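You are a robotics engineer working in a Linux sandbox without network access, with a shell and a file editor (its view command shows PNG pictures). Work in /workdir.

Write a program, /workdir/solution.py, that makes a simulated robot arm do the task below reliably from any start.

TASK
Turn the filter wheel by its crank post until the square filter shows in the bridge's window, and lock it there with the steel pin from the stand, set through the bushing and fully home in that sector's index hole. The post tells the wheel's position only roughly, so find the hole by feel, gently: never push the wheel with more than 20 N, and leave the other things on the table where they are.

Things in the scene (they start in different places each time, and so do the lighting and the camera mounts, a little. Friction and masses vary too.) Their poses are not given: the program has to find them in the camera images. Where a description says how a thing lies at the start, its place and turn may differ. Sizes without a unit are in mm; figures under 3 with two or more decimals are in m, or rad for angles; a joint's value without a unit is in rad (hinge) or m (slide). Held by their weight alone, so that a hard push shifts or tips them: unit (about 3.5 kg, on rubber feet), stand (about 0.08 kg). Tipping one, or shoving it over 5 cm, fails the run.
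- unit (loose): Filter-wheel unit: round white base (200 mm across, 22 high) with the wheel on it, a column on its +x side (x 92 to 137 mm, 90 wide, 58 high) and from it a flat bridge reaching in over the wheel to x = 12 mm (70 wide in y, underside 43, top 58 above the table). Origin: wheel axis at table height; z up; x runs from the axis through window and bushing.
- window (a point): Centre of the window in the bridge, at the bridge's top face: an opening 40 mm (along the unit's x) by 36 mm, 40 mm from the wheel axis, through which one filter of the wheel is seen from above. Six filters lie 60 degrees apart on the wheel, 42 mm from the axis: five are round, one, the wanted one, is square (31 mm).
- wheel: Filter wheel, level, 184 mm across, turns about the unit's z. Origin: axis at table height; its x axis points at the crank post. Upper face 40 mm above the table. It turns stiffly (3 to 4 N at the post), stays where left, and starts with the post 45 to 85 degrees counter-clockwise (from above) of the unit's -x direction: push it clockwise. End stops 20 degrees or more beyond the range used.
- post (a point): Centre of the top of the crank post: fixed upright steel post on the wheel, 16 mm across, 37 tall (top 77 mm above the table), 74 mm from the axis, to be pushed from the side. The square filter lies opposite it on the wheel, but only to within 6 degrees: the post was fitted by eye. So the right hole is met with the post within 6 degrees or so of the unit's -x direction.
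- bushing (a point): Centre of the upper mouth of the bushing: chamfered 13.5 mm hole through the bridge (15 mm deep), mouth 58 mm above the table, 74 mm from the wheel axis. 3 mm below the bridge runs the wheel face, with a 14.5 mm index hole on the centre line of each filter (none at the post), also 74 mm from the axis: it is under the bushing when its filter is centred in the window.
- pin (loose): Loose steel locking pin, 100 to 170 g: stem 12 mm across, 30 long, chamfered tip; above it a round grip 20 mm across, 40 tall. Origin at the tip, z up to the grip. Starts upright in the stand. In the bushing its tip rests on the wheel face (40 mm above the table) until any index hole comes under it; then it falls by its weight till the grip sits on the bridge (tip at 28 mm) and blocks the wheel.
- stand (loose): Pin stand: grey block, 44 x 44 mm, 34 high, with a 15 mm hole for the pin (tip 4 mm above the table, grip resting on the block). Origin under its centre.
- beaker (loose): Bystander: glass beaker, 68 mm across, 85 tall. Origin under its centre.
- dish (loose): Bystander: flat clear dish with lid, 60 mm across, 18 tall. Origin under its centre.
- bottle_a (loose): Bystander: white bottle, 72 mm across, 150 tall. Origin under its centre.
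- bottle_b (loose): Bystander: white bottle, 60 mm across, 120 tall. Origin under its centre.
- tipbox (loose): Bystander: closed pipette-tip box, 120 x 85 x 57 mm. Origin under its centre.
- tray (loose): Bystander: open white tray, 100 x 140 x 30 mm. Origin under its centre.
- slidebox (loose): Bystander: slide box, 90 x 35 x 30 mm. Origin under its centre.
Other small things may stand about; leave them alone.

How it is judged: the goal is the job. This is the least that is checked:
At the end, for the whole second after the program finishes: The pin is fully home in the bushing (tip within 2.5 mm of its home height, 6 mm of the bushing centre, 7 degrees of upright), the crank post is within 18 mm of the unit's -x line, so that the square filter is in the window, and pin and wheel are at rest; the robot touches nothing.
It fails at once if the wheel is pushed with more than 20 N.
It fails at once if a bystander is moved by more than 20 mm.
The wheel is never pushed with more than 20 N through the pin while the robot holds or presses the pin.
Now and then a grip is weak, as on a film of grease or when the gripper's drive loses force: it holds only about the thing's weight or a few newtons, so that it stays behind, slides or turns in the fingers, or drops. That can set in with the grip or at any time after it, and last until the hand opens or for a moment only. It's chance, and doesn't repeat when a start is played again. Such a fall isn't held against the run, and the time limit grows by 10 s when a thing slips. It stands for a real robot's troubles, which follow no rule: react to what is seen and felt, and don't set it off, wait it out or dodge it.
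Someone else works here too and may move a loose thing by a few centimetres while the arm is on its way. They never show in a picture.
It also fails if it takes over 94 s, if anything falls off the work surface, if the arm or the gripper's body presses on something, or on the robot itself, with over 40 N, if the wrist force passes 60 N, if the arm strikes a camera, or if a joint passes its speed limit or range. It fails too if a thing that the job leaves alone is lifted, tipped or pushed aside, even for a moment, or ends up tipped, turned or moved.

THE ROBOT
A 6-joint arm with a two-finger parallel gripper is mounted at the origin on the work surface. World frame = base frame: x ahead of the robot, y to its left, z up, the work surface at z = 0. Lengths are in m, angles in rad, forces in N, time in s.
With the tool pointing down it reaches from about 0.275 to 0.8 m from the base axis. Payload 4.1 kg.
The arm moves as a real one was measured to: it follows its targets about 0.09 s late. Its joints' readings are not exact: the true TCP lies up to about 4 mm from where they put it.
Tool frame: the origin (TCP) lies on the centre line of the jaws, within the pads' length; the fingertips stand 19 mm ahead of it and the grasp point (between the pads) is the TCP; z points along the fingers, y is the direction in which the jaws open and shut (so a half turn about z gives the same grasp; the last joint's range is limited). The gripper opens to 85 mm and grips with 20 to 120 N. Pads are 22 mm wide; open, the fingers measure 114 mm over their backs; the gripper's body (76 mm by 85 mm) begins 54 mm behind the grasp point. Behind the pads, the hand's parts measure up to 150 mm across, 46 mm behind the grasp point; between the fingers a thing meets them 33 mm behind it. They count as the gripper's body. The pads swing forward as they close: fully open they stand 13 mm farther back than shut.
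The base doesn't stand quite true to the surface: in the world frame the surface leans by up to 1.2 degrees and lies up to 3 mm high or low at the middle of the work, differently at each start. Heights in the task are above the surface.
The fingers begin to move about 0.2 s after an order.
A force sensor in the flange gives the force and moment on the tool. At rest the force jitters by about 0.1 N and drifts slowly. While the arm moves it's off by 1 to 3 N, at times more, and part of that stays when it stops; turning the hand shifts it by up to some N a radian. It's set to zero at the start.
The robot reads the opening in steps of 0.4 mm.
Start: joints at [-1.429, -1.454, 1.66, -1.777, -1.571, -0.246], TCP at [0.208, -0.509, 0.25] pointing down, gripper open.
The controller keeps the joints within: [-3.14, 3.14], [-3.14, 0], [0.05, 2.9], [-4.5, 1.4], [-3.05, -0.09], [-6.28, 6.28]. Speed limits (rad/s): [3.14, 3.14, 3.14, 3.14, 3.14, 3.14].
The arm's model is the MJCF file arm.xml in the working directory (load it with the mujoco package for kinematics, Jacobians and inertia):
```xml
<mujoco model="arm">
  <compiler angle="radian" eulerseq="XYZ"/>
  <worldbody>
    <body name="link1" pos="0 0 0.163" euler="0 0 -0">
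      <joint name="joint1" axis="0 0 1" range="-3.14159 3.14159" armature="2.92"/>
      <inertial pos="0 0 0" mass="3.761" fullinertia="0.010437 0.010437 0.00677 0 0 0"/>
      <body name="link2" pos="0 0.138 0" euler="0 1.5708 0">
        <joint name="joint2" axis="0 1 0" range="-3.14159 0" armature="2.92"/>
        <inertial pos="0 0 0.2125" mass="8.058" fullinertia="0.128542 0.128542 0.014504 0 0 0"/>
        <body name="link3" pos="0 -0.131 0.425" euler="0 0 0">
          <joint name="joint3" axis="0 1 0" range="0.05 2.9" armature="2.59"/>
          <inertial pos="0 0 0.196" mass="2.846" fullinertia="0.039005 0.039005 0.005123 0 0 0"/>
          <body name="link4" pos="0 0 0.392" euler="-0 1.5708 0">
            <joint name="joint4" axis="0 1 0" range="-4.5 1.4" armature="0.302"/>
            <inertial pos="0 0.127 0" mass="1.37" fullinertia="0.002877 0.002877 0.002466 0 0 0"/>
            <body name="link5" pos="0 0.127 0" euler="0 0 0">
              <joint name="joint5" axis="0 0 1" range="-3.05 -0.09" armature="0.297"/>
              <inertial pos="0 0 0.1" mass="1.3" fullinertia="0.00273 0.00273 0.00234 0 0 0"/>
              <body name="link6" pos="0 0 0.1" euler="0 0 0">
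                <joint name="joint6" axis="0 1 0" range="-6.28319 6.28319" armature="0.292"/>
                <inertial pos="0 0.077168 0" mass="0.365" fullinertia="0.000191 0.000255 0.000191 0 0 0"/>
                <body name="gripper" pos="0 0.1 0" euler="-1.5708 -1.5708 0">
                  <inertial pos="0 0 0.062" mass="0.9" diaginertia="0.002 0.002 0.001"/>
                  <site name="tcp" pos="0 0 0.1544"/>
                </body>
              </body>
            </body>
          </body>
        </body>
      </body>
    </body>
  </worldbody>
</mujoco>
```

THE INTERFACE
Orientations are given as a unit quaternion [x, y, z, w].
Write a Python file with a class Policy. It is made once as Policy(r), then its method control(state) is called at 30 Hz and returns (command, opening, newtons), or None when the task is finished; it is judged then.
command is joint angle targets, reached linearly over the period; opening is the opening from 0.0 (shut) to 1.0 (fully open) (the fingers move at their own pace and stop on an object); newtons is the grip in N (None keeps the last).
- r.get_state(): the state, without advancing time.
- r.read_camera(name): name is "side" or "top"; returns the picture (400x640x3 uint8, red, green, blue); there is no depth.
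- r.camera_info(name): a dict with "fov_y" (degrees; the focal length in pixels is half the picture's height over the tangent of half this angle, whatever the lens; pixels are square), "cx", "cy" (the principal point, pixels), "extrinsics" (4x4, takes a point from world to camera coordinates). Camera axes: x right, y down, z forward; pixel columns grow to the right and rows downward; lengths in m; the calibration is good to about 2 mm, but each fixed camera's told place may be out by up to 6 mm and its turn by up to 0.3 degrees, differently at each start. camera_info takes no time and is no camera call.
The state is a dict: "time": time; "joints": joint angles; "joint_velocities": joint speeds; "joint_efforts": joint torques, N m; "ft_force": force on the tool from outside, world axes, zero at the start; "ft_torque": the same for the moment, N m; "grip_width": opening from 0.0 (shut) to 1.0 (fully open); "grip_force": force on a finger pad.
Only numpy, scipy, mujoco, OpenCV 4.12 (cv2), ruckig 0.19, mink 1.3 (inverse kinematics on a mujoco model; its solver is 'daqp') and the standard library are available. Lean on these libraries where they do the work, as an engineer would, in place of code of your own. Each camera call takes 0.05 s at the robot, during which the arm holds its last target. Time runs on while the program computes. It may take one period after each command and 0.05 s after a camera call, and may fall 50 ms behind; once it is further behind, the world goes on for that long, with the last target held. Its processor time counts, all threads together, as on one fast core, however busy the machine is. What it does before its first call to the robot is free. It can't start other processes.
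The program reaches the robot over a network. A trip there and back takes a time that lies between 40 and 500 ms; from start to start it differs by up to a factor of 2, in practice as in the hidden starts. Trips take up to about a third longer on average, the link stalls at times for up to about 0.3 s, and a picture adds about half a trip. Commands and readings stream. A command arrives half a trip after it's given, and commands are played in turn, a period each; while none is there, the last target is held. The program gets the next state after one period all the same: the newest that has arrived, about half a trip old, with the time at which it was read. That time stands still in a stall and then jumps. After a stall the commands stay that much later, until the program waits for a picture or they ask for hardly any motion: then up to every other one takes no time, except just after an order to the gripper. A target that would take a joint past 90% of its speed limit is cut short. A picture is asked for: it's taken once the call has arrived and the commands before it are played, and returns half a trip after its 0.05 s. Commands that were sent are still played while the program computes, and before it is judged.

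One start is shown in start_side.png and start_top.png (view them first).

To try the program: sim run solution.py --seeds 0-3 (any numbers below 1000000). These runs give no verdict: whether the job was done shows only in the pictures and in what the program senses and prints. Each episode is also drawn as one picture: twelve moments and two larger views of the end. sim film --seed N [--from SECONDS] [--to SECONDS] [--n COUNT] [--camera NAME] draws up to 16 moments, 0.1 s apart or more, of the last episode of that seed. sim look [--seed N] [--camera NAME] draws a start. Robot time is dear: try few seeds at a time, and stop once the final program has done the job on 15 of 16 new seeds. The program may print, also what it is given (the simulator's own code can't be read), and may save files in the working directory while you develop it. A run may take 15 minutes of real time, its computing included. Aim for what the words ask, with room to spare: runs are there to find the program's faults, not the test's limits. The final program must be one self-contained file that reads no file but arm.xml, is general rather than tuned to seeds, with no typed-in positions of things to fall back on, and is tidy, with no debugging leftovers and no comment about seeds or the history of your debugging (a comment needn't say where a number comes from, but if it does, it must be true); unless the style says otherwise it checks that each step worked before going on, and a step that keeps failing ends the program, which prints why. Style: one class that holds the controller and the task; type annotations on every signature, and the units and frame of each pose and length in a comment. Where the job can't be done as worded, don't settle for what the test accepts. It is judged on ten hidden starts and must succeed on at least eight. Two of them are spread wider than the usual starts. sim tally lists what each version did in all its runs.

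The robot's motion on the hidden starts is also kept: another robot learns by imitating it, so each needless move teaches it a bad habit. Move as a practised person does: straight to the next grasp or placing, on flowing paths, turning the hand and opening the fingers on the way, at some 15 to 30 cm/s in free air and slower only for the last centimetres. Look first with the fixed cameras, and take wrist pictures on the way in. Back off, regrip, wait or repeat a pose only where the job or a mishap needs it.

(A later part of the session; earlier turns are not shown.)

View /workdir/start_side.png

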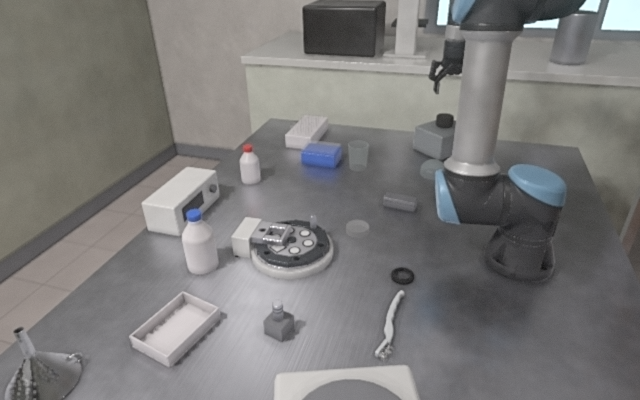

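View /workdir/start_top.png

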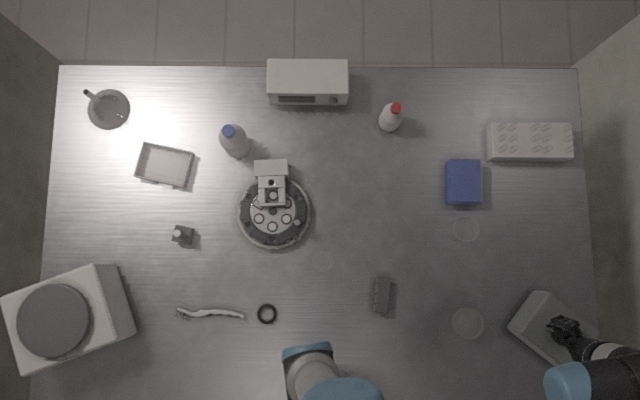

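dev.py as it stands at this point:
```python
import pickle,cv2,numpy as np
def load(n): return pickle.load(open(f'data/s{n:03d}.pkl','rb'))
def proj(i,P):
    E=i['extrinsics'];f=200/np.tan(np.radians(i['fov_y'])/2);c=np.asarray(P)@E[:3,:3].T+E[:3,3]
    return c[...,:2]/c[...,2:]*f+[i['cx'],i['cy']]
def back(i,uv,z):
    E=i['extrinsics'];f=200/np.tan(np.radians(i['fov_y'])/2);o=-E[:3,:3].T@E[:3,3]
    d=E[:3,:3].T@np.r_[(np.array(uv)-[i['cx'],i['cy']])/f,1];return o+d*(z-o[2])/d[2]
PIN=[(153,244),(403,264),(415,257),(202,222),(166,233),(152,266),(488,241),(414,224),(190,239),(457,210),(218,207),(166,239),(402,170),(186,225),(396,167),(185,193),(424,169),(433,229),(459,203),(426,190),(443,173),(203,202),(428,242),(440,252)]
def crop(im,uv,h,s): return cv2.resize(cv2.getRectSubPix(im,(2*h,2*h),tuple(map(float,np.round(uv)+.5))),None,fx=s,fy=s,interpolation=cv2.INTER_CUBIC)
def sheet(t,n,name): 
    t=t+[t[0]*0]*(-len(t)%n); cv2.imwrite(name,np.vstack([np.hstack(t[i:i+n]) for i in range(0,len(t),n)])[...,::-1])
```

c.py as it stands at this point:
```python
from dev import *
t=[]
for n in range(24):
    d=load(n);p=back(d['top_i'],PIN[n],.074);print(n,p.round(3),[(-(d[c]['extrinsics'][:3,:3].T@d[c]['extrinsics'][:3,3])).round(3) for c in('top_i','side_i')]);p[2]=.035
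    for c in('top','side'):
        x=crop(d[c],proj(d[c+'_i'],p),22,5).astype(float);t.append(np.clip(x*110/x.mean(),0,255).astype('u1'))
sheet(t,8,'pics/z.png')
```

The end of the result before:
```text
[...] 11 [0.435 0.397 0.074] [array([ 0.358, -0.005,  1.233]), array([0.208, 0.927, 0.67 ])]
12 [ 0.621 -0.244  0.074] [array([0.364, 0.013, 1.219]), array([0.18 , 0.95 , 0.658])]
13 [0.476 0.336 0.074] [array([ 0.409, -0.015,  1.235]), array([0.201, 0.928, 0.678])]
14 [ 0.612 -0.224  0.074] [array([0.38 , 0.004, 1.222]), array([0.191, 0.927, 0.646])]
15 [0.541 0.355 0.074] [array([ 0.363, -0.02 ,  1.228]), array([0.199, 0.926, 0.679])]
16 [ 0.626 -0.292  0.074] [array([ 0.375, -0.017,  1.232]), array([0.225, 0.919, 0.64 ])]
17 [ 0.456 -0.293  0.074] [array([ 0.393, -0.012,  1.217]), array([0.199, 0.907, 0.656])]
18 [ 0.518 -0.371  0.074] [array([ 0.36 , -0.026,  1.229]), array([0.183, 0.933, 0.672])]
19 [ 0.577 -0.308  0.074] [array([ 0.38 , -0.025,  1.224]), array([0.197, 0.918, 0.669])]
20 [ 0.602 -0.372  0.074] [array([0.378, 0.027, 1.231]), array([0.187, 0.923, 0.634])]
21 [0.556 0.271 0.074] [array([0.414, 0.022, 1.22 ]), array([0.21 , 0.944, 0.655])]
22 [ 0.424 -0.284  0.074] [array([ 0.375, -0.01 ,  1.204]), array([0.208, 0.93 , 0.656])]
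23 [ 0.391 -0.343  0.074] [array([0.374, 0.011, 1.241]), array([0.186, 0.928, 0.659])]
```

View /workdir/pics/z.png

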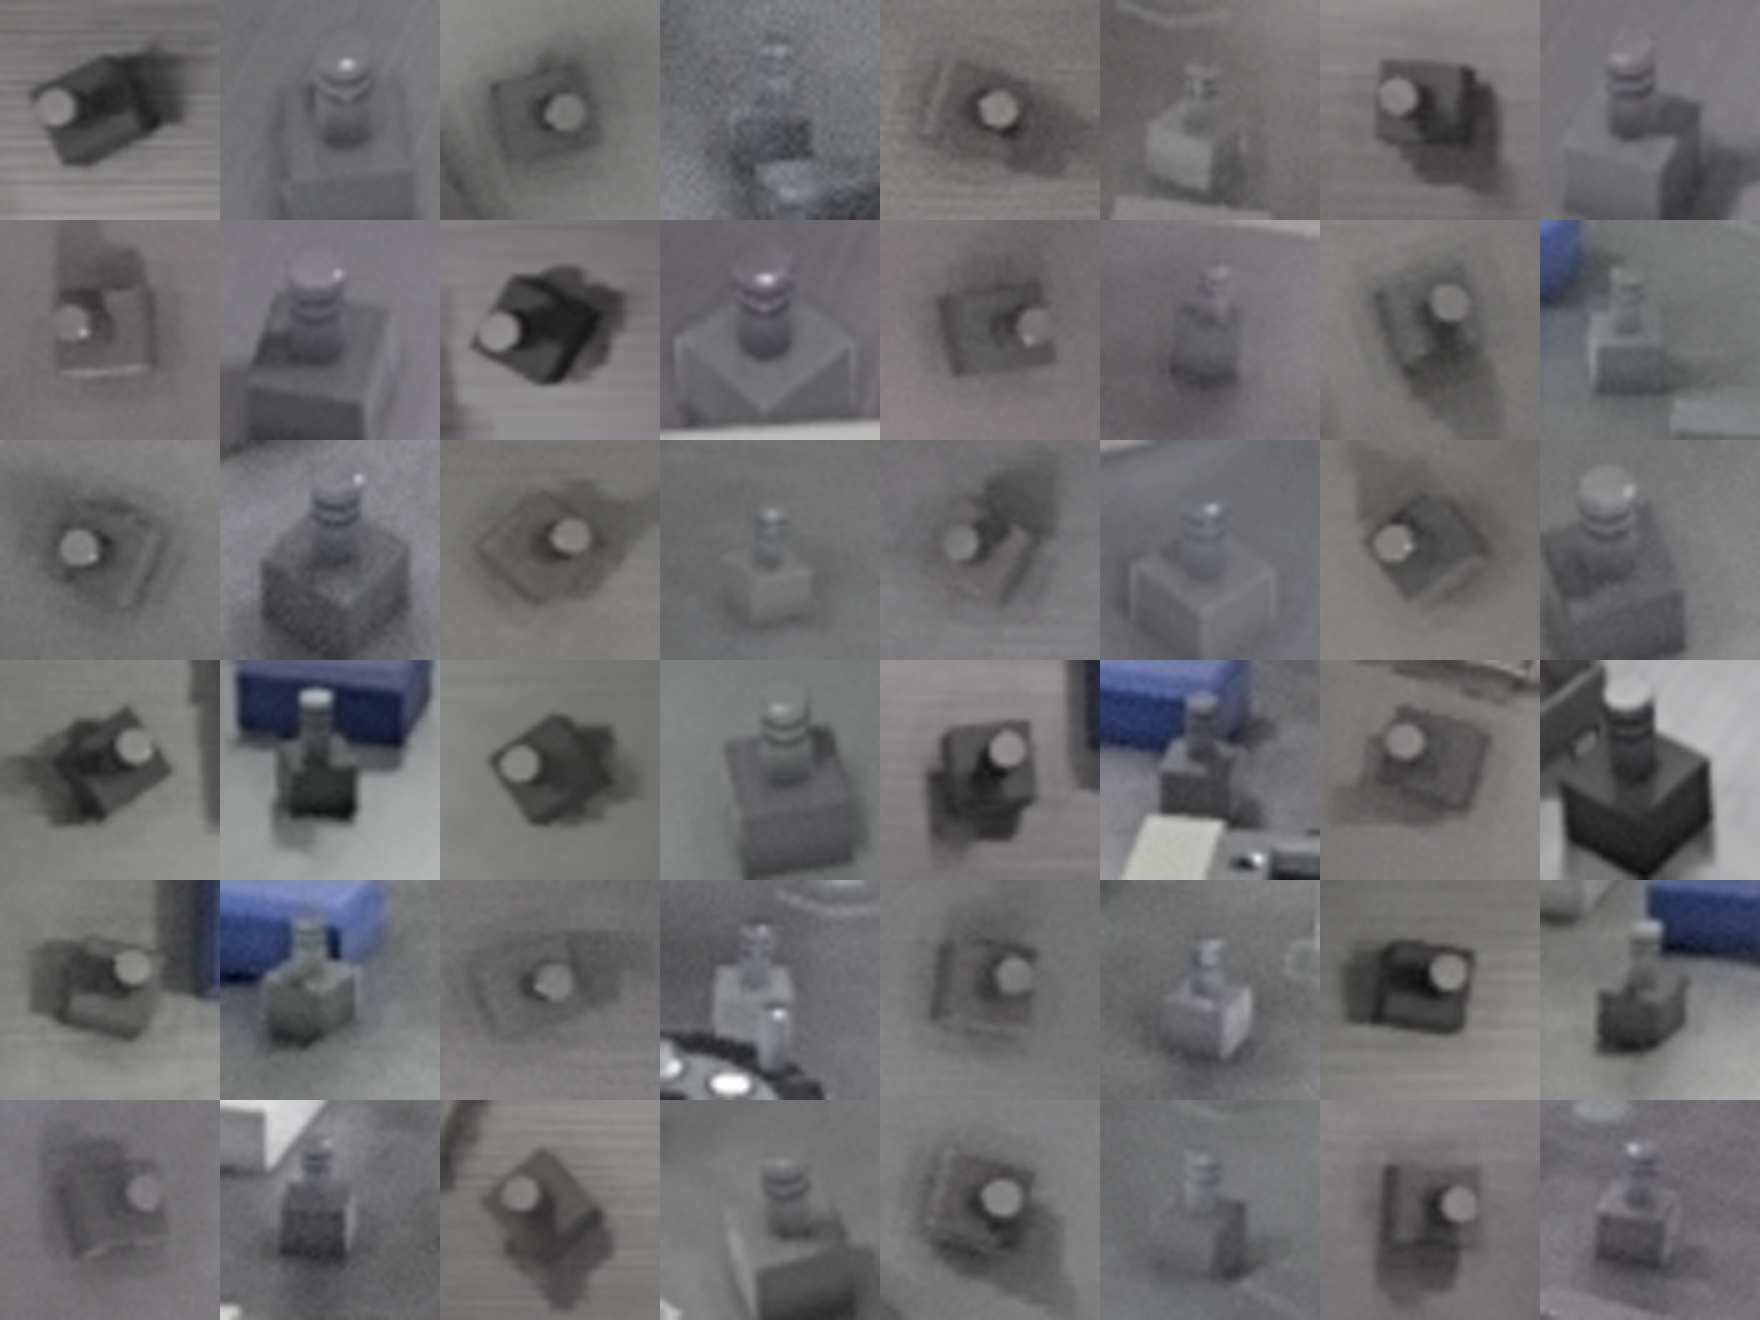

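```bash
cd /workdir; cat >> dev.py <<'E'
def rect(d,c,xy,yaw,z,half,res):
    g=np.arange(-half,half+1e-9,res);X,Y=np.meshgrid(g,-g)
    P=np.stack([xy[0]+X*np.cos(yaw)-Y*np.sin(yaw),xy[1]+X*np.sin(yaw)+Y*np.cos(yaw),X*0+z],-1)
    return cv2.remap(d[c],proj(d[c+'_i'],P).astype('f4'),None,cv2.INTER_CUBIC)
E
cat > c.py <<'E'
from dev import *
t=[]
g=np.arange(-.1,.1001,.002);X,Y=np.meshgrid(g,-g);R=np.hypot(X,Y)
T=np.where(R<.06,1,np.where(R<.092,0,.7)).astype('f4');T[(X>.012)&(abs(Y)<.035)]=.8
for n in range(24):
    d=load(n);im=rect(d,'top',(.55,0),0,.04,.4,.002).mean(2).astype('f4')
    m=cv2.matchTemplate(im,T,cv2.TM_CCOEFF_NORMED);_,v,_,(u,w)=cv2.minMaxLoc(m)
    xy=(.55-.4+(u+50)*.002,.4-(w+50)*.002);print(n,round(v,2),np.round(xy,3))
    if n in(0,2,8,9,12,19):
      for c in('top','side'):
        x=rect(d,c,xy,0,.04,.145,.00065).astype(float);t.append(np.clip(x*120/x.mean(),0,255).astype('u1'))
sheet(t,4,'pics/z.png')
# straightness of the far table edge
for n in (2,3,22,13):
    im=load(n)['top'].mean(2);gy=cv2.Sobel(cv2.blur(im,(9,1)),cv2.CV_64F,0,1)
    us=np.r_[75:240:10,365:550:10];vs=[]
    for u in us:
        k=45+np.argmax(gy[45:78,u]);a,b,c=gy[k-1:k+2,u];vs.append(k+.5*(a-c)/(a-2*b+c))
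    p=np.polyfit((us-316)/442,vs,2);print(n,p,np.std(np.polyval(p,(us-316)/442)-vs))
E
python c.py
```

View /workdir/pics/z.png

```text
0 0.61 [0.5   0.048]
1 0.57 [0.614 0.016]
2 0.6 [0.636 0.042]
3 0.62 [ 0.572 -0.1  ]
4 0.62 [ 0.518 -0.028]
5 0.63 [0.544 0.158]
6 0.7 [0.622 0.082]
7 0.6 [ 0.576 -0.038]
8 0.67 [0.556 0.134]
9 0.64 [0.642 0.006]
10 0.62 [0.642 0.062]
11 0.63 [ 0.566 -0.106]
12 0.66 [0.606 0.142]
13 0.58 [0.494 0.08 ]
14 0.57 [ 0.458 -0.084]
15 0.58 [0.644 0.038]
16 0.68 [0.614 0.056]
17 0.62 [ 0.464 -0.116]
18 0.6 [ 0.508 -0.022]
19 0.6 [0.55  0.002]
20 0.7 [ 0.488 -0.122]
21 0.55 [ 0.456 -0.092]
22 0.54 [0.624 0.054]
23 0.62 [0.536 0.138]
2 [-3.49761839 11.80019266 67.04463254] 0.5219363210132986
3 [ 3.44093916 11.97038951 58.83363719] 2.8975444077896717
22 [12.80993494 -0.1351313  63.10685342] 2.138803937765983
13 [ 5.27064725 -3.74081747 61.29932132] 2.940401514091843
```

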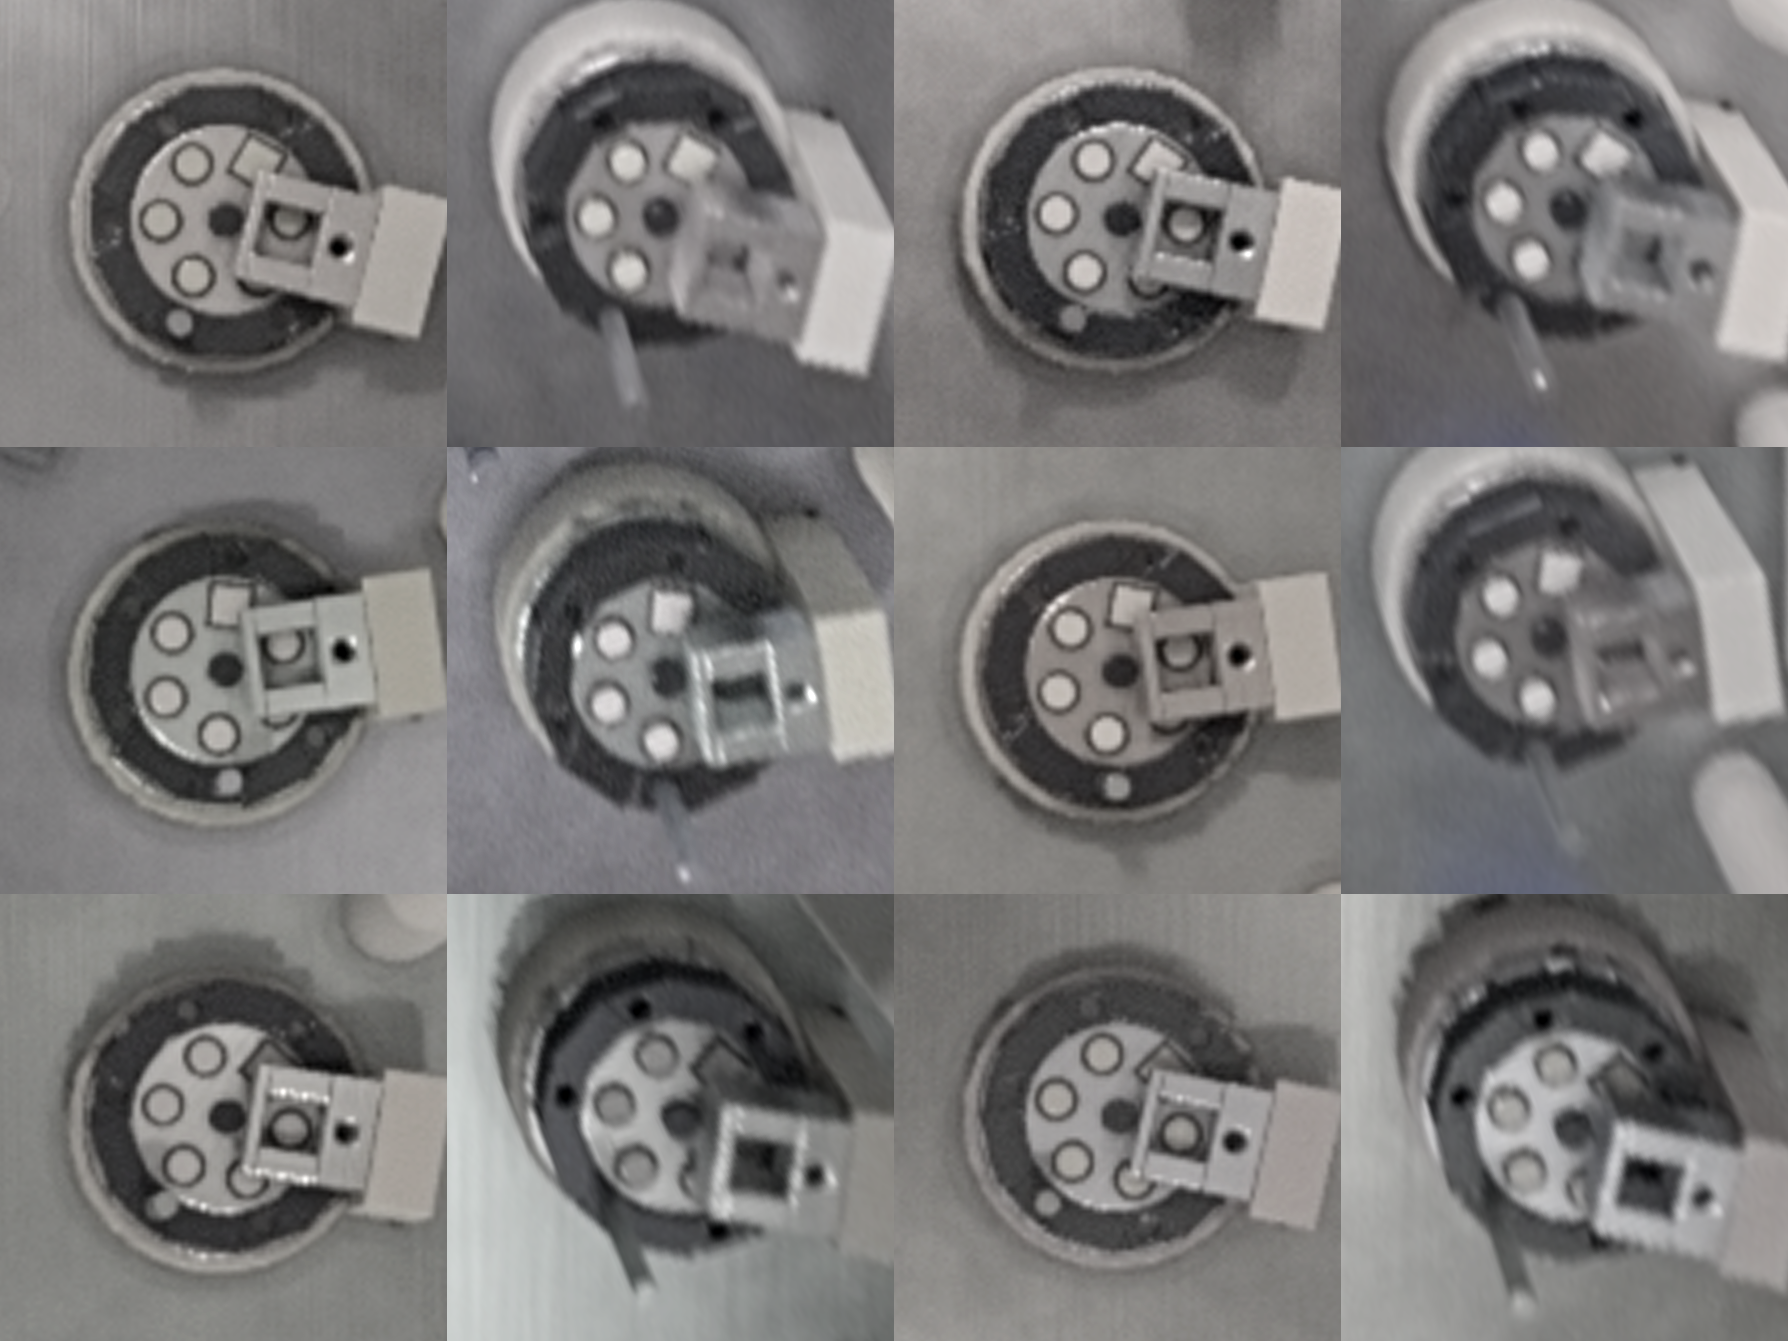

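```bash
cd /workdir; cat > c.py <<'E'
from dev import *
from scipy.optimize import least_squares
from scipy.ndimage import map_coordinates as mc
def edge(im,a,b,cx,cy,f,skip=None):
    a=np.array(a);b=np.array(b);t=(b-a)/np.linalg.norm(b-a);nn=np.array([-t[1],t[0]])
    s=np.linspace(0,1,120)
    if skip:s=s[(s<skip[0])|(s>skip[1])]
    P=a+s[:,None]*(b-a);o=np.arange(-14,14,.1)
    Q=P[:,None]+o[:,None]*nn;g=abs(np.gradient(mc(im,[Q[...,1],Q[...,0]],order=3),axis=1))
    best=(0,)
    for o0 in range(20,260,4):
      for o1 in range(20,260,4):
        ix=(o0+(o1-o0)*s).astype(int);v=g[np.arange(len(s)),ix].sum()
        if v>best[0]:best=(v,ix)
    ix=best[1];off=np.array([o[i-15+np.argmax(g[j,i-15:i+15])] for j,i in enumerate(ix)])
    X=(P+off[:,None]*nn-[cx,cy])/f
    def r(p):
        U=X*(1-p[0]*(X**2).sum(1,keepdims=True));return (U@nn-p[1]-p[2]*(U@t))*f
    R=least_squares(r,[0,(X@nn).mean(),0],loss='soft_l1',f_scale=.2);return round(R.x[0],3),round(np.median(abs(R.fun)),2)
for n in range(24):
    d=load(n);out=[]
    for c,a,b,sk in(('top',(.93,.68,0),(.93,-.68,0),(.38,.62)),('side',(.93,.5,0),(.93,-.6,0),(.3,.62))):
        i=d[c+'_i'];im=cv2.GaussianBlur(np.log(d[c].mean(2)+5),(0,0),.8)
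        if n==0:print(back(d['top_i'],(48,63),0),back(d['top_i'],(566,61),0))
        out.append(edge(im,proj(i,a),proj(i,b),i['cx'],i['cy'],442,sk))
    print(n,out)
E
python c.py | sed 's/np.float64//g'
```

```text
[0.96190732 0.75524682 0.        ] [ 0.95046886 -0.74082088  0.        ]
[0.96190732 0.75524682 0.        ] [ 0.95046886 -0.74082088  0.        ]
0 [((0.021), (0.28)), ((0.103), (0.38))]
1 [((0.039), (0.19)), ((0.028), (0.74))]
2 [((-0.003), (0.26)), ((-0.018), (0.19))]
3 [((0.005), (0.17)), ((0.05), (0.77))]
4 [((0.025), (0.27)), ((-0.012), (0.17))]
5 [((0.032), (0.3)), ((0.097), (0.27))]
6 [((-0.005), (0.17)), ((0.075), (0.81))]
7 [((0.009), (0.26)), ((-0.034), (0.31))]
8 [((0.015), (0.18)), ((0.117), (0.74))]
9 [((0.001), (0.22)), ((0.197), (0.91))]
10 [((0.02), (0.33)), ((0.004), (0.09))]
11 [((0.009), (0.2)), ((0.071), (0.58))]
12 [((-0.007), (0.28)), ((-0.091), (0.17))]
13 [((0.012), (0.22)), ((0.078), (0.66))]
14 [((-0.005), (0.18)), ((0.04), (0.15))]
15 [((-0.001), (0.2)), ((-0.023), (0.1))]
16 [((-0.007), (0.21)), ((0.089), (0.3))]
17 [((0.015), (0.32)), ((0.095), (0.41))]
18 [((0.002), (0.19)), ((0.03), (0.85))]
19 [((0.003), (0.21)), ((-0.072), (0.48))]
20 [((0.006), (0.16)), ((-0.061), (0.98))]
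21 [((-0.006), (0.14)), ((0.047), (0.26))]
22 [((-0.005), (0.15)), ((0.092), (0.55))]
23 [((-0.005), (0.16)), ((0.016), (0.1))]
```

```bash
cd /workdir; cat > vis.py <<'E'
from dev import *
from scipy.optimize import minimize
import time
def view(d,c):
    i=d[c+'_i'];E=i['extrinsics'];f=200/np.tan(np.radians(i['fov_y'])/2)
    K=np.array([[f,0,i['cx']],[0,f,i['cy']],[0,0,1]])
    g=np.log(d[c].astype('f4').mean(2)+8)
    return dict(P=(K@E[:3]).astype('f4'),eye=-E[:3,:3].T@E[:3,3],g=cv2.GaussianBlur(g,(0,0),.6))
def sample(v,P):
    h=P.reshape(-1,P.shape[-2],3).astype('f4')@v['P'][:,:3].T+v['P'][:,3]
    return cv2.remap(v['g'],h[...,0]/h[...,2],h[...,1]/h[...,2],cv2.INTER_LINEAR,borderMode=cv2.BORDER_REPLICATE).reshape(P.shape[:-1])
def ring(x,y,z,r1,r2,n):
    a=np.arange(n)*2*np.pi/n
    return np.stack([np.c_[x+r*np.cos(a),y+r*np.sin(a),np.full(n,z)] for r in(r1,r2)])*1e-3
def line(a,b,off,n):
    p=np.linspace(a,b,n);return np.stack([p+off,p-off])*1e-3
def rz(a): c,s=np.cos(a),np.sin(a);return np.array([[c,-s,0],[s,c,0],[0,0,1]])
cat=lambda *a:np.concatenate(a,1)
DISC=cat(ring(0,0,40,57.5,63,48),ring(0,0,41,13,7,12))
def square(x,z,h1,h2,n):
    s=np.stack([np.c_[np.full(n,h),np.linspace(-.75,.75,n)*min(h1,h2),np.full(n,z)] for h in(h1,h2)])
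    return (cat(*[s@rz(k*np.pi/2).T for k in range(4)])+[x,0,0])*1e-3
FILT=cat(*[ring(42*np.cos(a),42*np.sin(a),41,r,12.7,12) for a in np.radians([60,120,180,240,300]) for r in(9,16.5)],square(42,41,10.5,14.3,3),square(42,41,18,14.3,3))
BR=cat(ring(74,0,58,11,4.5,16),line((52,35,58),(82,35,58),np.array([0,-2.5,0]),8),line((52,-35,58),(82,-35,58),np.array([0,2.5,0]),8),
   line((24,18,58),(56,18,58),np.array([0,2.5,0]),6),line((24,-18,58),(56,-18,58),np.array([0,-2.5,0]),6),
   line((96,45,58),(133,45,58),np.array([0,-2.5,0]),8),line((96,-45,58),(133,-45,58),np.array([0,2.5,0]),8),line((137,-40,58),(137,40,58),np.array([-2.5,0,0]),12))
POST=ring(74,0,77,5,11,12)
def hidden(eye,pose,P):
    e=(eye-[pose[0],pose[1],0])@rz(pose[2]);q=(P.mean(0))@rz(pose[2]);h=np.zeros(len(q),bool)
    for z in(.043,.058):
        p=q+(e-q)*((z-q[:,2])/(e[2]-q[:,2]))[:,None];h|=(p[:,0]>.009)&(abs(p[:,1])<.038)
    return h
def score(v,M,xy,k=.15):
    s=sample(v,M.reshape(-1,3)+np.c_[xy,np.zeros(len(xy))][:,None].astype('f4'));n=M.shape[1]
    return np.tanh((s[:,:n]-s[:,n:])/k).mean(1)
def fit_unit(v,c,half):
    g=np.arange(-half,half,.004);xy=np.stack(np.meshgrid(g,g),-1).reshape(-1,2)+c
    s=np.concatenate([score(v,cat(ring(0,0,40,55,66,16),ring(0,0,41,15,5,4),ring(0,0,40,55,82,12)).astype('f4'),x) for x in np.array_split(xy,4)]);xy=xy[np.argmax(s)];s0=s.max()
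    xy=minimize(lambda p:-score(v,DISC,p[None],.4)[0],xy,method='Nelder-Mead',options=dict(initial_simplex=xy+np.vstack([np.eye(2)*.003,[0,0]]),xatol=2e-4,fatol=1e-3)).x
    A=np.radians(np.arange(-180,180,2));yaw=A[np.argmax([score(v,BR@rz(a).T,xy[None])[0] for a in A])]
    def fs(a):
        M=FILT@rz(a).T;return score(v,M[:,~hidden(v['eye'],[*xy,yaw],M)],xy[None])[0]
    A=yaw+np.radians(np.arange(30,100,2));w=A[np.argmax([fs(a) for a in A])]
    kd=~hidden(v['eye'],[*xy,yaw],DISC);kf=~hidden(v['eye'],[*xy,yaw],FILT@rz(w).T)
    def model(p):return cat(DISC[:,kd],FILT[:,kf]@rz(p[3]).T,BR@rz(p[2]).T)
    p0=np.r_[xy,yaw,w]
    R=minimize(lambda p:-score(v,model(p),p[None,:2],.3)[0],p0,method='Nelder-Mead',options=dict(initial_simplex=p0+np.vstack([np.diag([.002,.002,.03,.03]),np.zeros(4)]),xatol=2e-4,fatol=1e-3))
    return R.x,-R.fun,s0,model(R.x)
if __name__=='__main__':
  U={}
  for n in range(24):
    d=load(n);t=time.time();v=view(d,'top');p,s,s0,M=fit_unit(v,(.55,0),.36);t=time.time()-t
    w=view(d,'side');q,s2,s3,M2=fit_unit(w,p[:2],.05)
    A=p[2]+np.pi+np.radians(np.arange(30,100,.25));ps=[score(v,POST@rz(a).T,p[None,:2],.5)[0] for a in A];pa=A[np.argmax(ps)]
    print(n,p[:2].round(3),np.degrees([p[2],p[3]-p[2],pa-np.pi-p[3]]).round(1),'%.2f %.2f %.2f| %.2f %.2f'%(s0,s,max(ps),s3,s2),((q-p)[:2]*1e3).round(1),np.degrees(q-p)[2:].round(1),round(t,2));U[n]=(p,q)
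  pickle.dump(U,open('data/U.pkl','wb'))
  t=[]
  for k,c in enumerate(('top','side')):
    for j in(2,3):
      t.append(np.clip(np.mean([rect(load(n),c,U[n][k][:2],U[n][k][j],(.058,.04)[j-2],.15,.0004) for n in U],0)*1.4,0,255).astype('u1'))
  sheet(t,2,'pics/z.png')
E
python vis.py
```

View /workdir/pics/z.png

```text
0 [0.501 0.05 ] [-14.2  75.1   3.4] 0.73 0.82 0.82| 0.78 0.49 [-8.3  4. ] [0.8 0.1] 0.06
1 [0.615 0.017] [12.7 57.1  4.4] 0.77 0.76 0.84| 0.77 0.37 [-0.6 -0.3] [ 1.4 -1.3] 0.06
2 [0.638 0.045] [-11.7  67.    3.5] 0.81 0.79 0.71| 0.85 0.44 [-1.   8.2] [-0.4 -0.5] 0.06
3 [ 0.573 -0.101] [ 2.6 48.6  2.9] 0.87 0.81 0.87| 0.82 0.35 [0.2 3.5] [-2.4  0.1] 0.06
4 [ 0.519 -0.027] [-12.4  67.5   3.7] 0.78 0.79 0.84| 0.75 0.45 [3.2 6.8] [0.7 0.4] 0.06
5 [0.544 0.16 ] [-6.7 48.   3.5] 0.82 0.80 0.63| 0.85 0.49 [0.1 0.6] [-0.1 -0.3] 0.06
6 [0.623 0.084] [-3.7 81.2  4. ] 0.83 0.76 0.78| 0.82 0.52 [3.2 1.1] [-0.4 -0.2] 0.06
7 [ 0.58  -0.036] [-7.8 56.5  3.7] 0.81 0.70 0.82| 0.83 0.42 [4.4 3.8] [-0.5 -0.4] 0.06
8 [0.557 0.134] [ 7.9 76.8  4.2] 0.80 0.79 0.85| 0.69 0.56 [-3.8 -2.5] [0.2 0.1] 0.06
9 [0.643 0.006] [ 7.8 71.4  3.6] 0.81 0.76 0.91| 0.73 0.32 [-13.3  25.7] [1.6 0.8] 0.06
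10 [0.642 0.063] [-10.5  64.1   4.4] 0.77 0.76 0.63| 0.75 0.33 [-3.6 13.8] [0.7 0.3] 0.06
11 [ 0.566 -0.107] [-13.4  51.2   3.3] 0.81 0.76 0.89| 0.68 0.34 [11.6  3.6] [-2.9 -1.1] 0.06
12 [0.608 0.142] [-9.8 58.5  2.5] 0.78 0.77 0.64| 0.86 0.53 [2.8 1.7] [-0.9  0.7] 0.06
13 [0.495 0.081] [-7.  48.4  4.3] 0.77 0.73 0.80| 0.79 0.48 [-6.7 -2.5] [1.2 0.3] 0.06
14 [ 0.459 -0.085] [10.6 68.5  3.3] 0.73 0.75 0.79| 0.64 0.46 [ 4.7 -0.6] [-3.1  0.4] 0.06
15 [0.646 0.038] [-13.3  66.2   4.3] 0.75 0.69 0.69| 0.80 0.51 [-6.1  6.7] [-0.   0.5] 0.06
16 [0.615 0.056] [-4.6 68.2  3.6] 0.87 0.73 0.78| 0.81 0.59 [10.  -3.9] [-1.1  0.4] 0.06
17 [ 0.464 -0.115] [-3.5 53.2  3.3] 0.86 0.80 0.74| 0.79 0.39 [ 7.1 -9.3] [-1.6 -0.4] 0.06
18 [ 0.507 -0.021] [-12.1  80.2   3. ] 0.79 0.78 0.84| 0.74 0.44 [-2.3  9.1] [-1.6 -0.1] 0.06
19 [0.551 0.002] [-12.6  57.1   3.4] 0.80 0.76 0.74| 0.80 0.52 [ 3.6 -5.8] [-1.8 -0.4] 0.06
20 [ 0.489 -0.122] [ 0.9 60.2  2.6] 0.84 0.79 0.77| 0.77 0.44 [6.6 0.9] [-2.9 -0.1] 0.06
21 [ 0.457 -0.092] [-11.6  68.1   3.4] 0.74 0.73 0.80| 0.77 0.39 [-10.6   0.6] [1.1 1.7] 0.06
22 [0.625 0.054] [ 4.9 61.6  3.9] 0.77 0.68 0.79| 0.76 0.42 [-3.9 10.2] [-0.4  0.1] 0.06
23 [0.538 0.14 ] [-11.6  69.4   2.3] 0.77 0.73 0.69| 0.86 0.60 [-2.9  5.8] [-0.2  0.3] 0.06
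```

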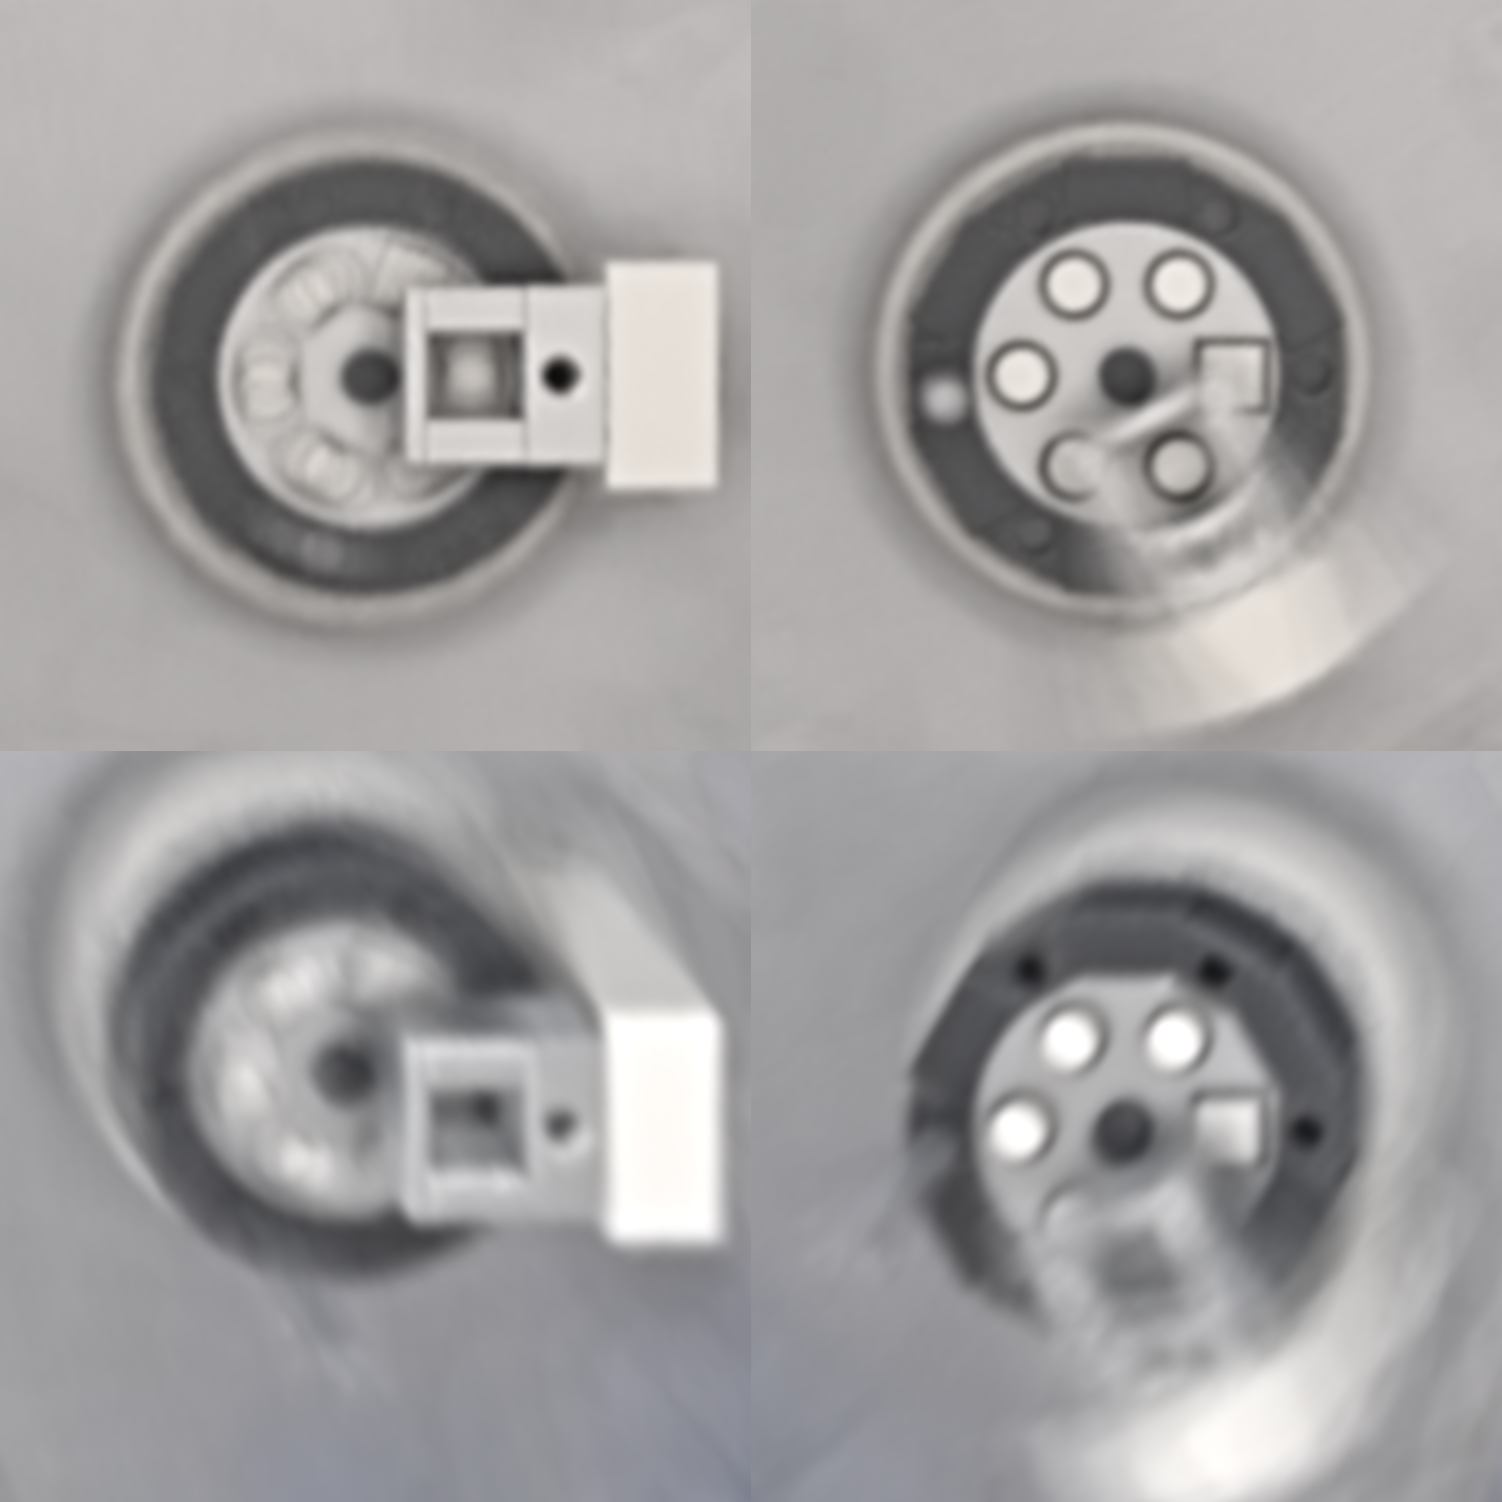

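```bash
cd /workdir; cat > vp.py <<'E'
from vis import *
U=pickle.load(open('data/U.pkl','rb'))
CAP=ring(0,0,74,6.5,13.5,16).astype('f4')
BLOCK=square(0,34,25,19,5)
def find(v,u):
    g=np.arange(-.6,.6,.002,dtype='f4');X,Y=np.meshgrid(g[:300]+.8,g)
    im=sample(v,np.stack([X,Y,X*0+.074],-1))
    a=np.arange(16)*np.pi/8;pad=cv2.copyMakeBorder(im,8,8,8,8,cv2.BORDER_REPLICATE);H,W=im.shape
    sh=lambda r,t:pad[8+round(r*np.sin(t)):,8+round(r*np.cos(t)):][:H,:W]
    inn=np.array([sh(3,t) for t in a]+[im]);out=np.array([sh(7,t) for t in a])
    S=np.tanh((inn[:16]-out)/.1).mean(0)
    S[np.hypot(X-u[0],Y-u[1])<.11]=0;R=np.hypot(X,Y);S[(R<.27)|(R>.8)]=0
    pk=np.argwhere((S==cv2.dilate(S,np.ones((9,9))))&(S>.4));pk=sorted(pk,key=lambda k:-S[tuple(k)])[:25];res=[]
    for k in pk:
        k=tuple(k);xy=np.array([X[k],Y[k]])
        b=[]
        for a in np.radians(np.arange(0,90,5)):
            s=sample(v,(BLOCK@rz(a).T+[*xy,0]));b.append(np.tanh((s[0]-s[1])/.06).mean())
        res.append((S[k],max(b),np.std(inn[:,k[0],k[1]]),inn[:,k[0],k[1]].mean()-np.median(out[:,k[0],k[1]]),xy))
    return res
for n in range(24):
    d=load(n);v=view(d,'top');t=time.time();res=find(v,U[n][0]);t=time.time()-t;p=back(d['top_i'],PIN[n],.074)
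    res.sort(key=lambda r:-(r[0]+r[1]))
    print(n,round(t,2),*['%s %.2f %.2f %.2f %.2f %s |'%('*' if np.linalg.norm(r[4]-p[:2])<.015 else ' ',*r[:4],r[4].round(2)) for r in res[:3]])
E
python vp.py
```

```text
0 0.05 * 0.96 0.24 0.10 0.44 [0.43 0.41] |   0.62 0.58 0.08 0.33 [0.68 0.31] |   0.63 0.52 0.18 0.24 [0.43 0.38] |
1 0.02   0.93 0.59 0.01 0.22 [0.26 0.13] | * 1.00 0.49 0.03 0.34 [ 0.36 -0.23] |   0.75 0.42 0.34 0.31 [ 0.22 -0.6 ] |
2 0.02   0.99 0.68 0.04 0.30 [0.26 0.13] | * 1.00 0.62 0.03 0.45 [ 0.4  -0.28] |   0.88 0.39 0.04 0.25 [0.27 0.3 ] |
3 0.02   1.00 0.70 0.03 0.37 [0.26 0.12] |   0.82 0.69 0.12 0.28 [0.45 0.28] |   0.89 0.47 0.06 0.38 [0.26 0.28] |
4 0.02   0.92 0.70 0.02 0.18 [0.26 0.13] |   0.80 0.53 0.30 0.47 [ 0.22 -0.6 ] |   0.87 0.43 0.08 0.39 [0.26 0.29] |
5 0.02   0.96 0.70 0.02 0.22 [0.26 0.13] |   0.78 0.64 0.19 0.35 [0.36 0.39] | * 0.95 0.46 0.19 0.44 [0.36 0.41] |
6 0.02   0.93 0.56 0.02 0.26 [0.26 0.12] |   0.80 0.43 0.22 0.21 [ 0.22 -0.6 ] |   0.86 0.35 0.06 0.22 [0.26 0.29] |
7 0.03   0.99 0.69 0.02 0.29 [0.25 0.12] |   0.75 0.60 0.08 0.16 [ 0.47 -0.24] | * 0.98 0.35 0.06 0.21 [ 0.49 -0.25] |
8 0.02   0.96 0.69 0.02 0.26 [0.26 0.13] | * 1.00 0.43 0.02 0.43 [0.43 0.3 ] |   0.80 0.52 0.14 0.22 [0.26 0.23] |
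9 0.02   0.96 0.58 0.01 0.24 [0.27 0.13] |   0.61 0.54 0.10 0.16 [0.6 0.3] |   0.65 0.37 0.04 0.10 [ 0.2  -0.52] |
10 0.02   0.92 0.53 0.01 0.17 [0.26 0.13] |   0.87 0.54 0.19 0.38 [ 0.22 -0.6 ] |   0.71 0.63 0.12 0.13 [0.49 0.22] |
11 0.02   0.96 0.75 0.05 0.25 [0.25 0.13] | * 0.99 0.38 0.06 0.39 [0.44 0.4 ] |   0.68 0.60 0.11 0.14 [ 0.61 -0.32] |
12 0.02   0.99 0.70 0.03 0.33 [0.26 0.13] |   0.73 0.65 0.11 0.20 [ 0.6  -0.33] | * 0.96 0.35 0.21 0.39 [ 0.62 -0.25] |
13 0.02   0.97 0.54 0.02 0.21 [0.26 0.13] | * 1.00 0.34 0.12 0.43 [0.47 0.34] |   0.72 0.57 0.10 0.08 [ 0.23 -0.6 ] |
14 0.02   0.99 0.70 0.02 0.30 [0.25 0.13] |   0.89 0.50 0.17 0.37 [0.26 0.24] |   0.90 0.45 0.08 0.46 [0.26 0.29] |
15 0.02   0.95 0.70 0.02 0.22 [0.26 0.13] |   0.66 0.75 0.08 0.26 [ 0.61 -0.33] |   0.67 0.75 0.13 0.17 [ 0.22 -0.6 ] |
16 0.02   0.98 0.69 0.02 0.30 [0.26 0.12] |   0.68 0.70 0.21 0.39 [ 0.21 -0.52] |   0.88 0.41 0.20 0.37 [ 0.23 -0.6 ] |
17 0.02   0.95 0.47 0.01 0.22 [0.25 0.13] |   0.86 0.49 0.10 0.25 [ 0.22 -0.6 ] | * 0.99 0.20 0.02 0.28 [ 0.46 -0.29] |
18 0.02   0.94 0.74 0.02 0.22 [0.26 0.13] |   0.88 0.47 0.06 0.34 [0.26 0.29] |   0.71 0.60 0.13 0.08 [ 0.61 -0.29] |
19 0.02   0.77 0.88 0.35 0.19 [ 0.22 -0.6 ] | * 1.00 0.58 0.26 0.45 [ 0.58 -0.31] |   0.79 0.64 0.23 0.17 [ 0.57 -0.29] |
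20 0.02   0.96 0.64 0.05 0.28 [0.26 0.12] |   0.89 0.48 0.05 0.26 [0.26 0.28] |   0.79 0.45 0.08 0.21 [0.26 0.25] |
21 0.02   0.95 0.70 0.01 0.25 [0.26 0.13] | * 0.99 0.60 0.08 0.31 [0.56 0.28] |   0.85 0.36 0.09 0.24 [0.27 0.29] |
22 0.02   0.98 0.64 0.04 0.25 [0.26 0.12] | * 1.00 0.37 0.04 0.47 [ 0.43 -0.28] |   0.87 0.43 0.10 0.27 [0.26 0.28] |
23 0.02   0.92 0.70 0.02 0.23 [0.26 0.13] |   0.90 0.48 0.08 0.15 [ 0.38 -0.32] |   0.88 0.44 0.07 0.23 [0.26 0.29] |
```

```bash
cd /workdir; cat > vp.py <<'E'
from vis import *
U=pickle.load(open('data/U.pkl','rb'))
CAP=ring(0,0,74,7.5,12.5,20).astype('f4')
BLOCK=square(0,34,24.5,19.5,6)
def find(v,u):
    g=np.arange(-.6,.6,.002,dtype='f4');X,Y=np.meshgrid(g[:300]+.8,g)
    im=sample(v,np.stack([X,Y,X*0+.074],-1))
    a=np.arange(16)*np.pi/8;pad=cv2.copyMakeBorder(im,8,8,8,8,cv2.BORDER_REPLICATE);H,W=im.shape
    sh=lambda r,t:pad[8+round(r*np.sin(t)):,8+round(r*np.cos(t)):][:H,:W]
    S=sum(np.tanh((sh(3.5,t)-sh(6.5,t))/.1) for t in a)/16
    S[np.hypot(X-u[0],Y-u[1])<.11]=0;R=np.hypot(X,Y);S[(R<.27)|(R>.8)]=0
    pk=np.argwhere((S==cv2.dilate(S,np.ones((9,9))))&(S>.4));pk=sorted(pk,key=lambda k:-S[tuple(k)])[:15];res=[]
    for k in pk:
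        k=tuple(k);xy=np.array([X[k],Y[k]])
        g=np.arange(-.003,.0031,.0005);G=np.stack(np.meshgrid(g,g),-1).reshape(-1,2)+xy
        xy=G[np.argmax(score(v,CAP,G,.3))];c=score(v,CAP,xy[None],.08)[0]
        s=sample(v,np.array([BLOCK@rz(a).T for a in np.radians(np.arange(0,90,4))])+[*xy,0]);e=np.tanh((s[:,0]-s[:,1])/.06)
        b=abs(e.reshape(len(e),4,6).mean(2)).mean(1).max()
        pr=np.median(sample(v,np.concatenate([ring(0,0,74,r,r+3,16) for r in(2,8,14)]+[ring(0,0,34,17,45,16)])+[*xy,0]),axis=1)
        res.append((c,b,pr[1]-pr[4],pr[4]-pr[5],pr[7]-pr[6],pr[0]-pr[1],xy))
    return res
for n in range(24):
    d=load(n);v=view(d,'top');t=time.time();res=find(v,U[n][0]);t=time.time()-t;p=back(d['top_i'],PIN[n],.074)
    res.sort(key=lambda r:-(r[0]+.3*r[1]))
    print(n,*['%s %.2f %.2f %5.2f %5.2f %5.2f %5.2f %s |'%('*' if np.linalg.norm(r[6]-p[:2])<.02 else ' ',*r[:6],r[6].round(2)) for r in res[:3]])
E
python vp.py
```

```text
0 * 0.96 0.68  0.51 -0.13  0.48  0.02 [0.43 0.41] |   0.78 0.52  0.44  0.03 -0.34  0.02 [0.72 0.29] |   0.64 0.68  0.36 -0.01  0.43  0.04 [0.42 0.38] |
1 * 1.00 0.70  0.35 -0.03  0.28  0.00 [ 0.37 -0.23] |   0.66 0.93  0.34  0.33  0.60 -0.00 [0.26 0.14] |   0.70 0.42  0.23 -0.00  0.09  0.03 [ 0.21 -0.49] |
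2   0.97 0.83  0.38  0.43  0.89 -0.04 [0.26 0.13] | * 1.00 0.68  0.52 -0.09  0.24  0.01 [ 0.4  -0.28] |   0.82 0.44  0.28  0.01  0.07 -0.01 [0.27 0.3 ] |
3   0.98 0.90  0.44  0.38  0.88 -0.03 [0.26 0.12] | * 0.98 0.75  0.38 -0.04  0.31  0.02 [0.46 0.31] |   0.75 0.77  0.31 -0.09  0.46  0.10 [0.46 0.28] |
4 * 0.90 0.56  0.30 -0.02  0.13  0.02 [0.45 0.4 ] |   0.93 0.47  0.37 -0.18  0.62 -0.03 [ 0.24 -0.6 ] |   0.84 0.34  0.31 -0.01  0.03  0.07 [0.26 0.26] |
5 * 0.94 0.56  0.54 -0.15  0.55  0.02 [0.36 0.42] |   0.68 0.84  0.48  0.38  0.89 -0.02 [0.26 0.13] | * 0.74 0.57  0.37 -0.42  0.58  0.10 [0.35 0.39] |
6 * 0.85 0.67  0.27 -0.01  0.22  0.01 [ 0.45 -0.48] |   0.87 0.46  0.32 -0.03  0.38  0.05 [ 0.22 -0.6 ] |   0.70 0.82  0.44  0.36  0.57 -0.01 [0.26 0.13] |
7 * 0.99 0.64  0.26 -0.03  0.22  0.00 [ 0.49 -0.25] |   0.91 0.83  0.38  0.41  0.95 -0.00 [0.25 0.12] |   0.83 0.43  0.34 -0.03  0.08 -0.00 [0.26 0.28] |
8 * 1.00 0.43  0.45 -0.08  0.20  0.02 [0.43 0.3 ] |   0.86 0.46  0.35 -0.00  0.10  0.02 [0.26 0.29] |   0.74 0.82  0.36  0.45  0.97 -0.05 [0.26 0.13] |
9 * 1.00 0.45  0.37 -0.03  0.21  0.01 [ 0.52 -0.38] |   0.79 0.97  0.34  0.51  0.72 -0.01 [0.27 0.13] |   0.61 0.56  0.33  0.02 -0.34  0.01 [ 0.77 -0.01] |
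10   0.96 0.68  0.40  0.00  0.46  0.20 [ 0.22 -0.6 ] | * 0.95 0.35  0.21 -0.03  0.10  0.02 [0.5  0.24] |   0.84 0.35  0.49 -0.11 -0.01  0.09 [ 0.23 -0.59] |
11 * 1.00 0.49  0.43 -0.04  0.27  0.00 [0.44 0.4 ] |   0.74 0.77  0.83 -0.60  0.52  0.07 [0.24 0.12] |   0.83 0.37  0.29 -0.00  0.08  0.02 [0.25 0.29] |
12 * 0.95 0.49  0.57 -0.01  0.49  0.02 [ 0.62 -0.25] |   0.85 0.83  0.45  0.39  0.94 -0.02 [0.26 0.13] |   0.81 0.40  0.31 -0.04  0.08  0.00 [0.26 0.29] |
13 * 1.00 0.74  0.49 -0.12  0.53  0.02 [0.48 0.34] |   0.72 0.95  0.32  0.37  0.53  0.01 [0.26 0.13] |   0.69 0.55  0.27  0.05  0.56  0.06 [ 0.22 -0.6 ] |
14   0.99 0.83  0.38  0.31  0.83 -0.04 [0.25 0.13] | * 1.00 0.70  0.47 -0.07  0.38  0.03 [ 0.61 -0.23] |   0.84 0.54  0.52 -0.03  0.09 -0.00 [0.26 0.29] |
15 * 0.99 0.44  0.45 -0.03  0.29  0.02 [0.55 0.36] |   0.82 0.41  0.30 -0.03  0.06  0.01 [0.26 0.29] |   0.61 0.89  0.37  0.20  0.63  0.00 [0.26 0.13] |
16 * 0.99 0.51  0.33  0.05  0.25  0.03 [ 0.63 -0.3 ] |   0.84 0.83  0.38  0.36  0.76 -0.02 [0.25 0.12] |   0.80 0.57  0.32 -0.07  0.34  0.04 [ 0.61 -0.27] |
17 * 0.99 0.50  0.29 -0.01  0.15  0.02 [ 0.46 -0.29] |   0.87 0.32  0.33 -0.08  0.15  0.00 [ 0.23 -0.59] |   0.65 0.88  0.36  0.26  0.44 -0.00 [0.25 0.13] |
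18   0.93 0.74  0.73 -0.22  0.86  0.11 [ 0.23 -0.6 ] | * 0.96 0.53  0.42 -0.09  0.21  0.04 [ 0.52 -0.37] |   0.72 0.79  0.53  0.30  0.73 -0.02 [0.26 0.13] |
19 * 1.00 0.67  0.61 -0.09  0.57  0.05 [ 0.58 -0.31] |   0.84 0.64  0.29 -0.09  0.51  0.03 [ 0.57 -0.29] |   0.85 0.34  0.36 -0.03  0.09  0.03 [0.26 0.29] |
20 * 0.89 0.38  0.27 -0.00  0.21  0.02 [ 0.6  -0.38] |   0.86 0.41  0.29 -0.01  0.09  0.01 [0.26 0.29] |   0.66 0.96  0.35  0.41  0.73 -0.01 [0.26 0.12] |
21 * 0.99 0.79  0.37 -0.05  0.29  0.03 [0.56 0.28] |   0.80 0.83  0.29  0.27  0.53 -0.02 [0.26 0.14] |   0.81 0.43  0.31 -0.02  0.04  0.00 [0.27 0.3 ] |
22 * 1.00 0.75  0.52 -0.05  0.30  0.01 [ 0.43 -0.28] |   0.88 0.93  0.32  0.56  0.68  0.00 [0.25 0.12] |   0.83 0.48  0.29  0.00  0.09  0.00 [0.26 0.29] |
23 * 0.98 0.57  0.35 -0.03  0.27  0.03 [ 0.39 -0.35] |   0.87 0.52  0.20  0.00  0.29  0.01 [ 0.38 -0.32] |   0.83 0.49  0.27 -0.01  0.04  0.02 [0.26 0.29] |
```

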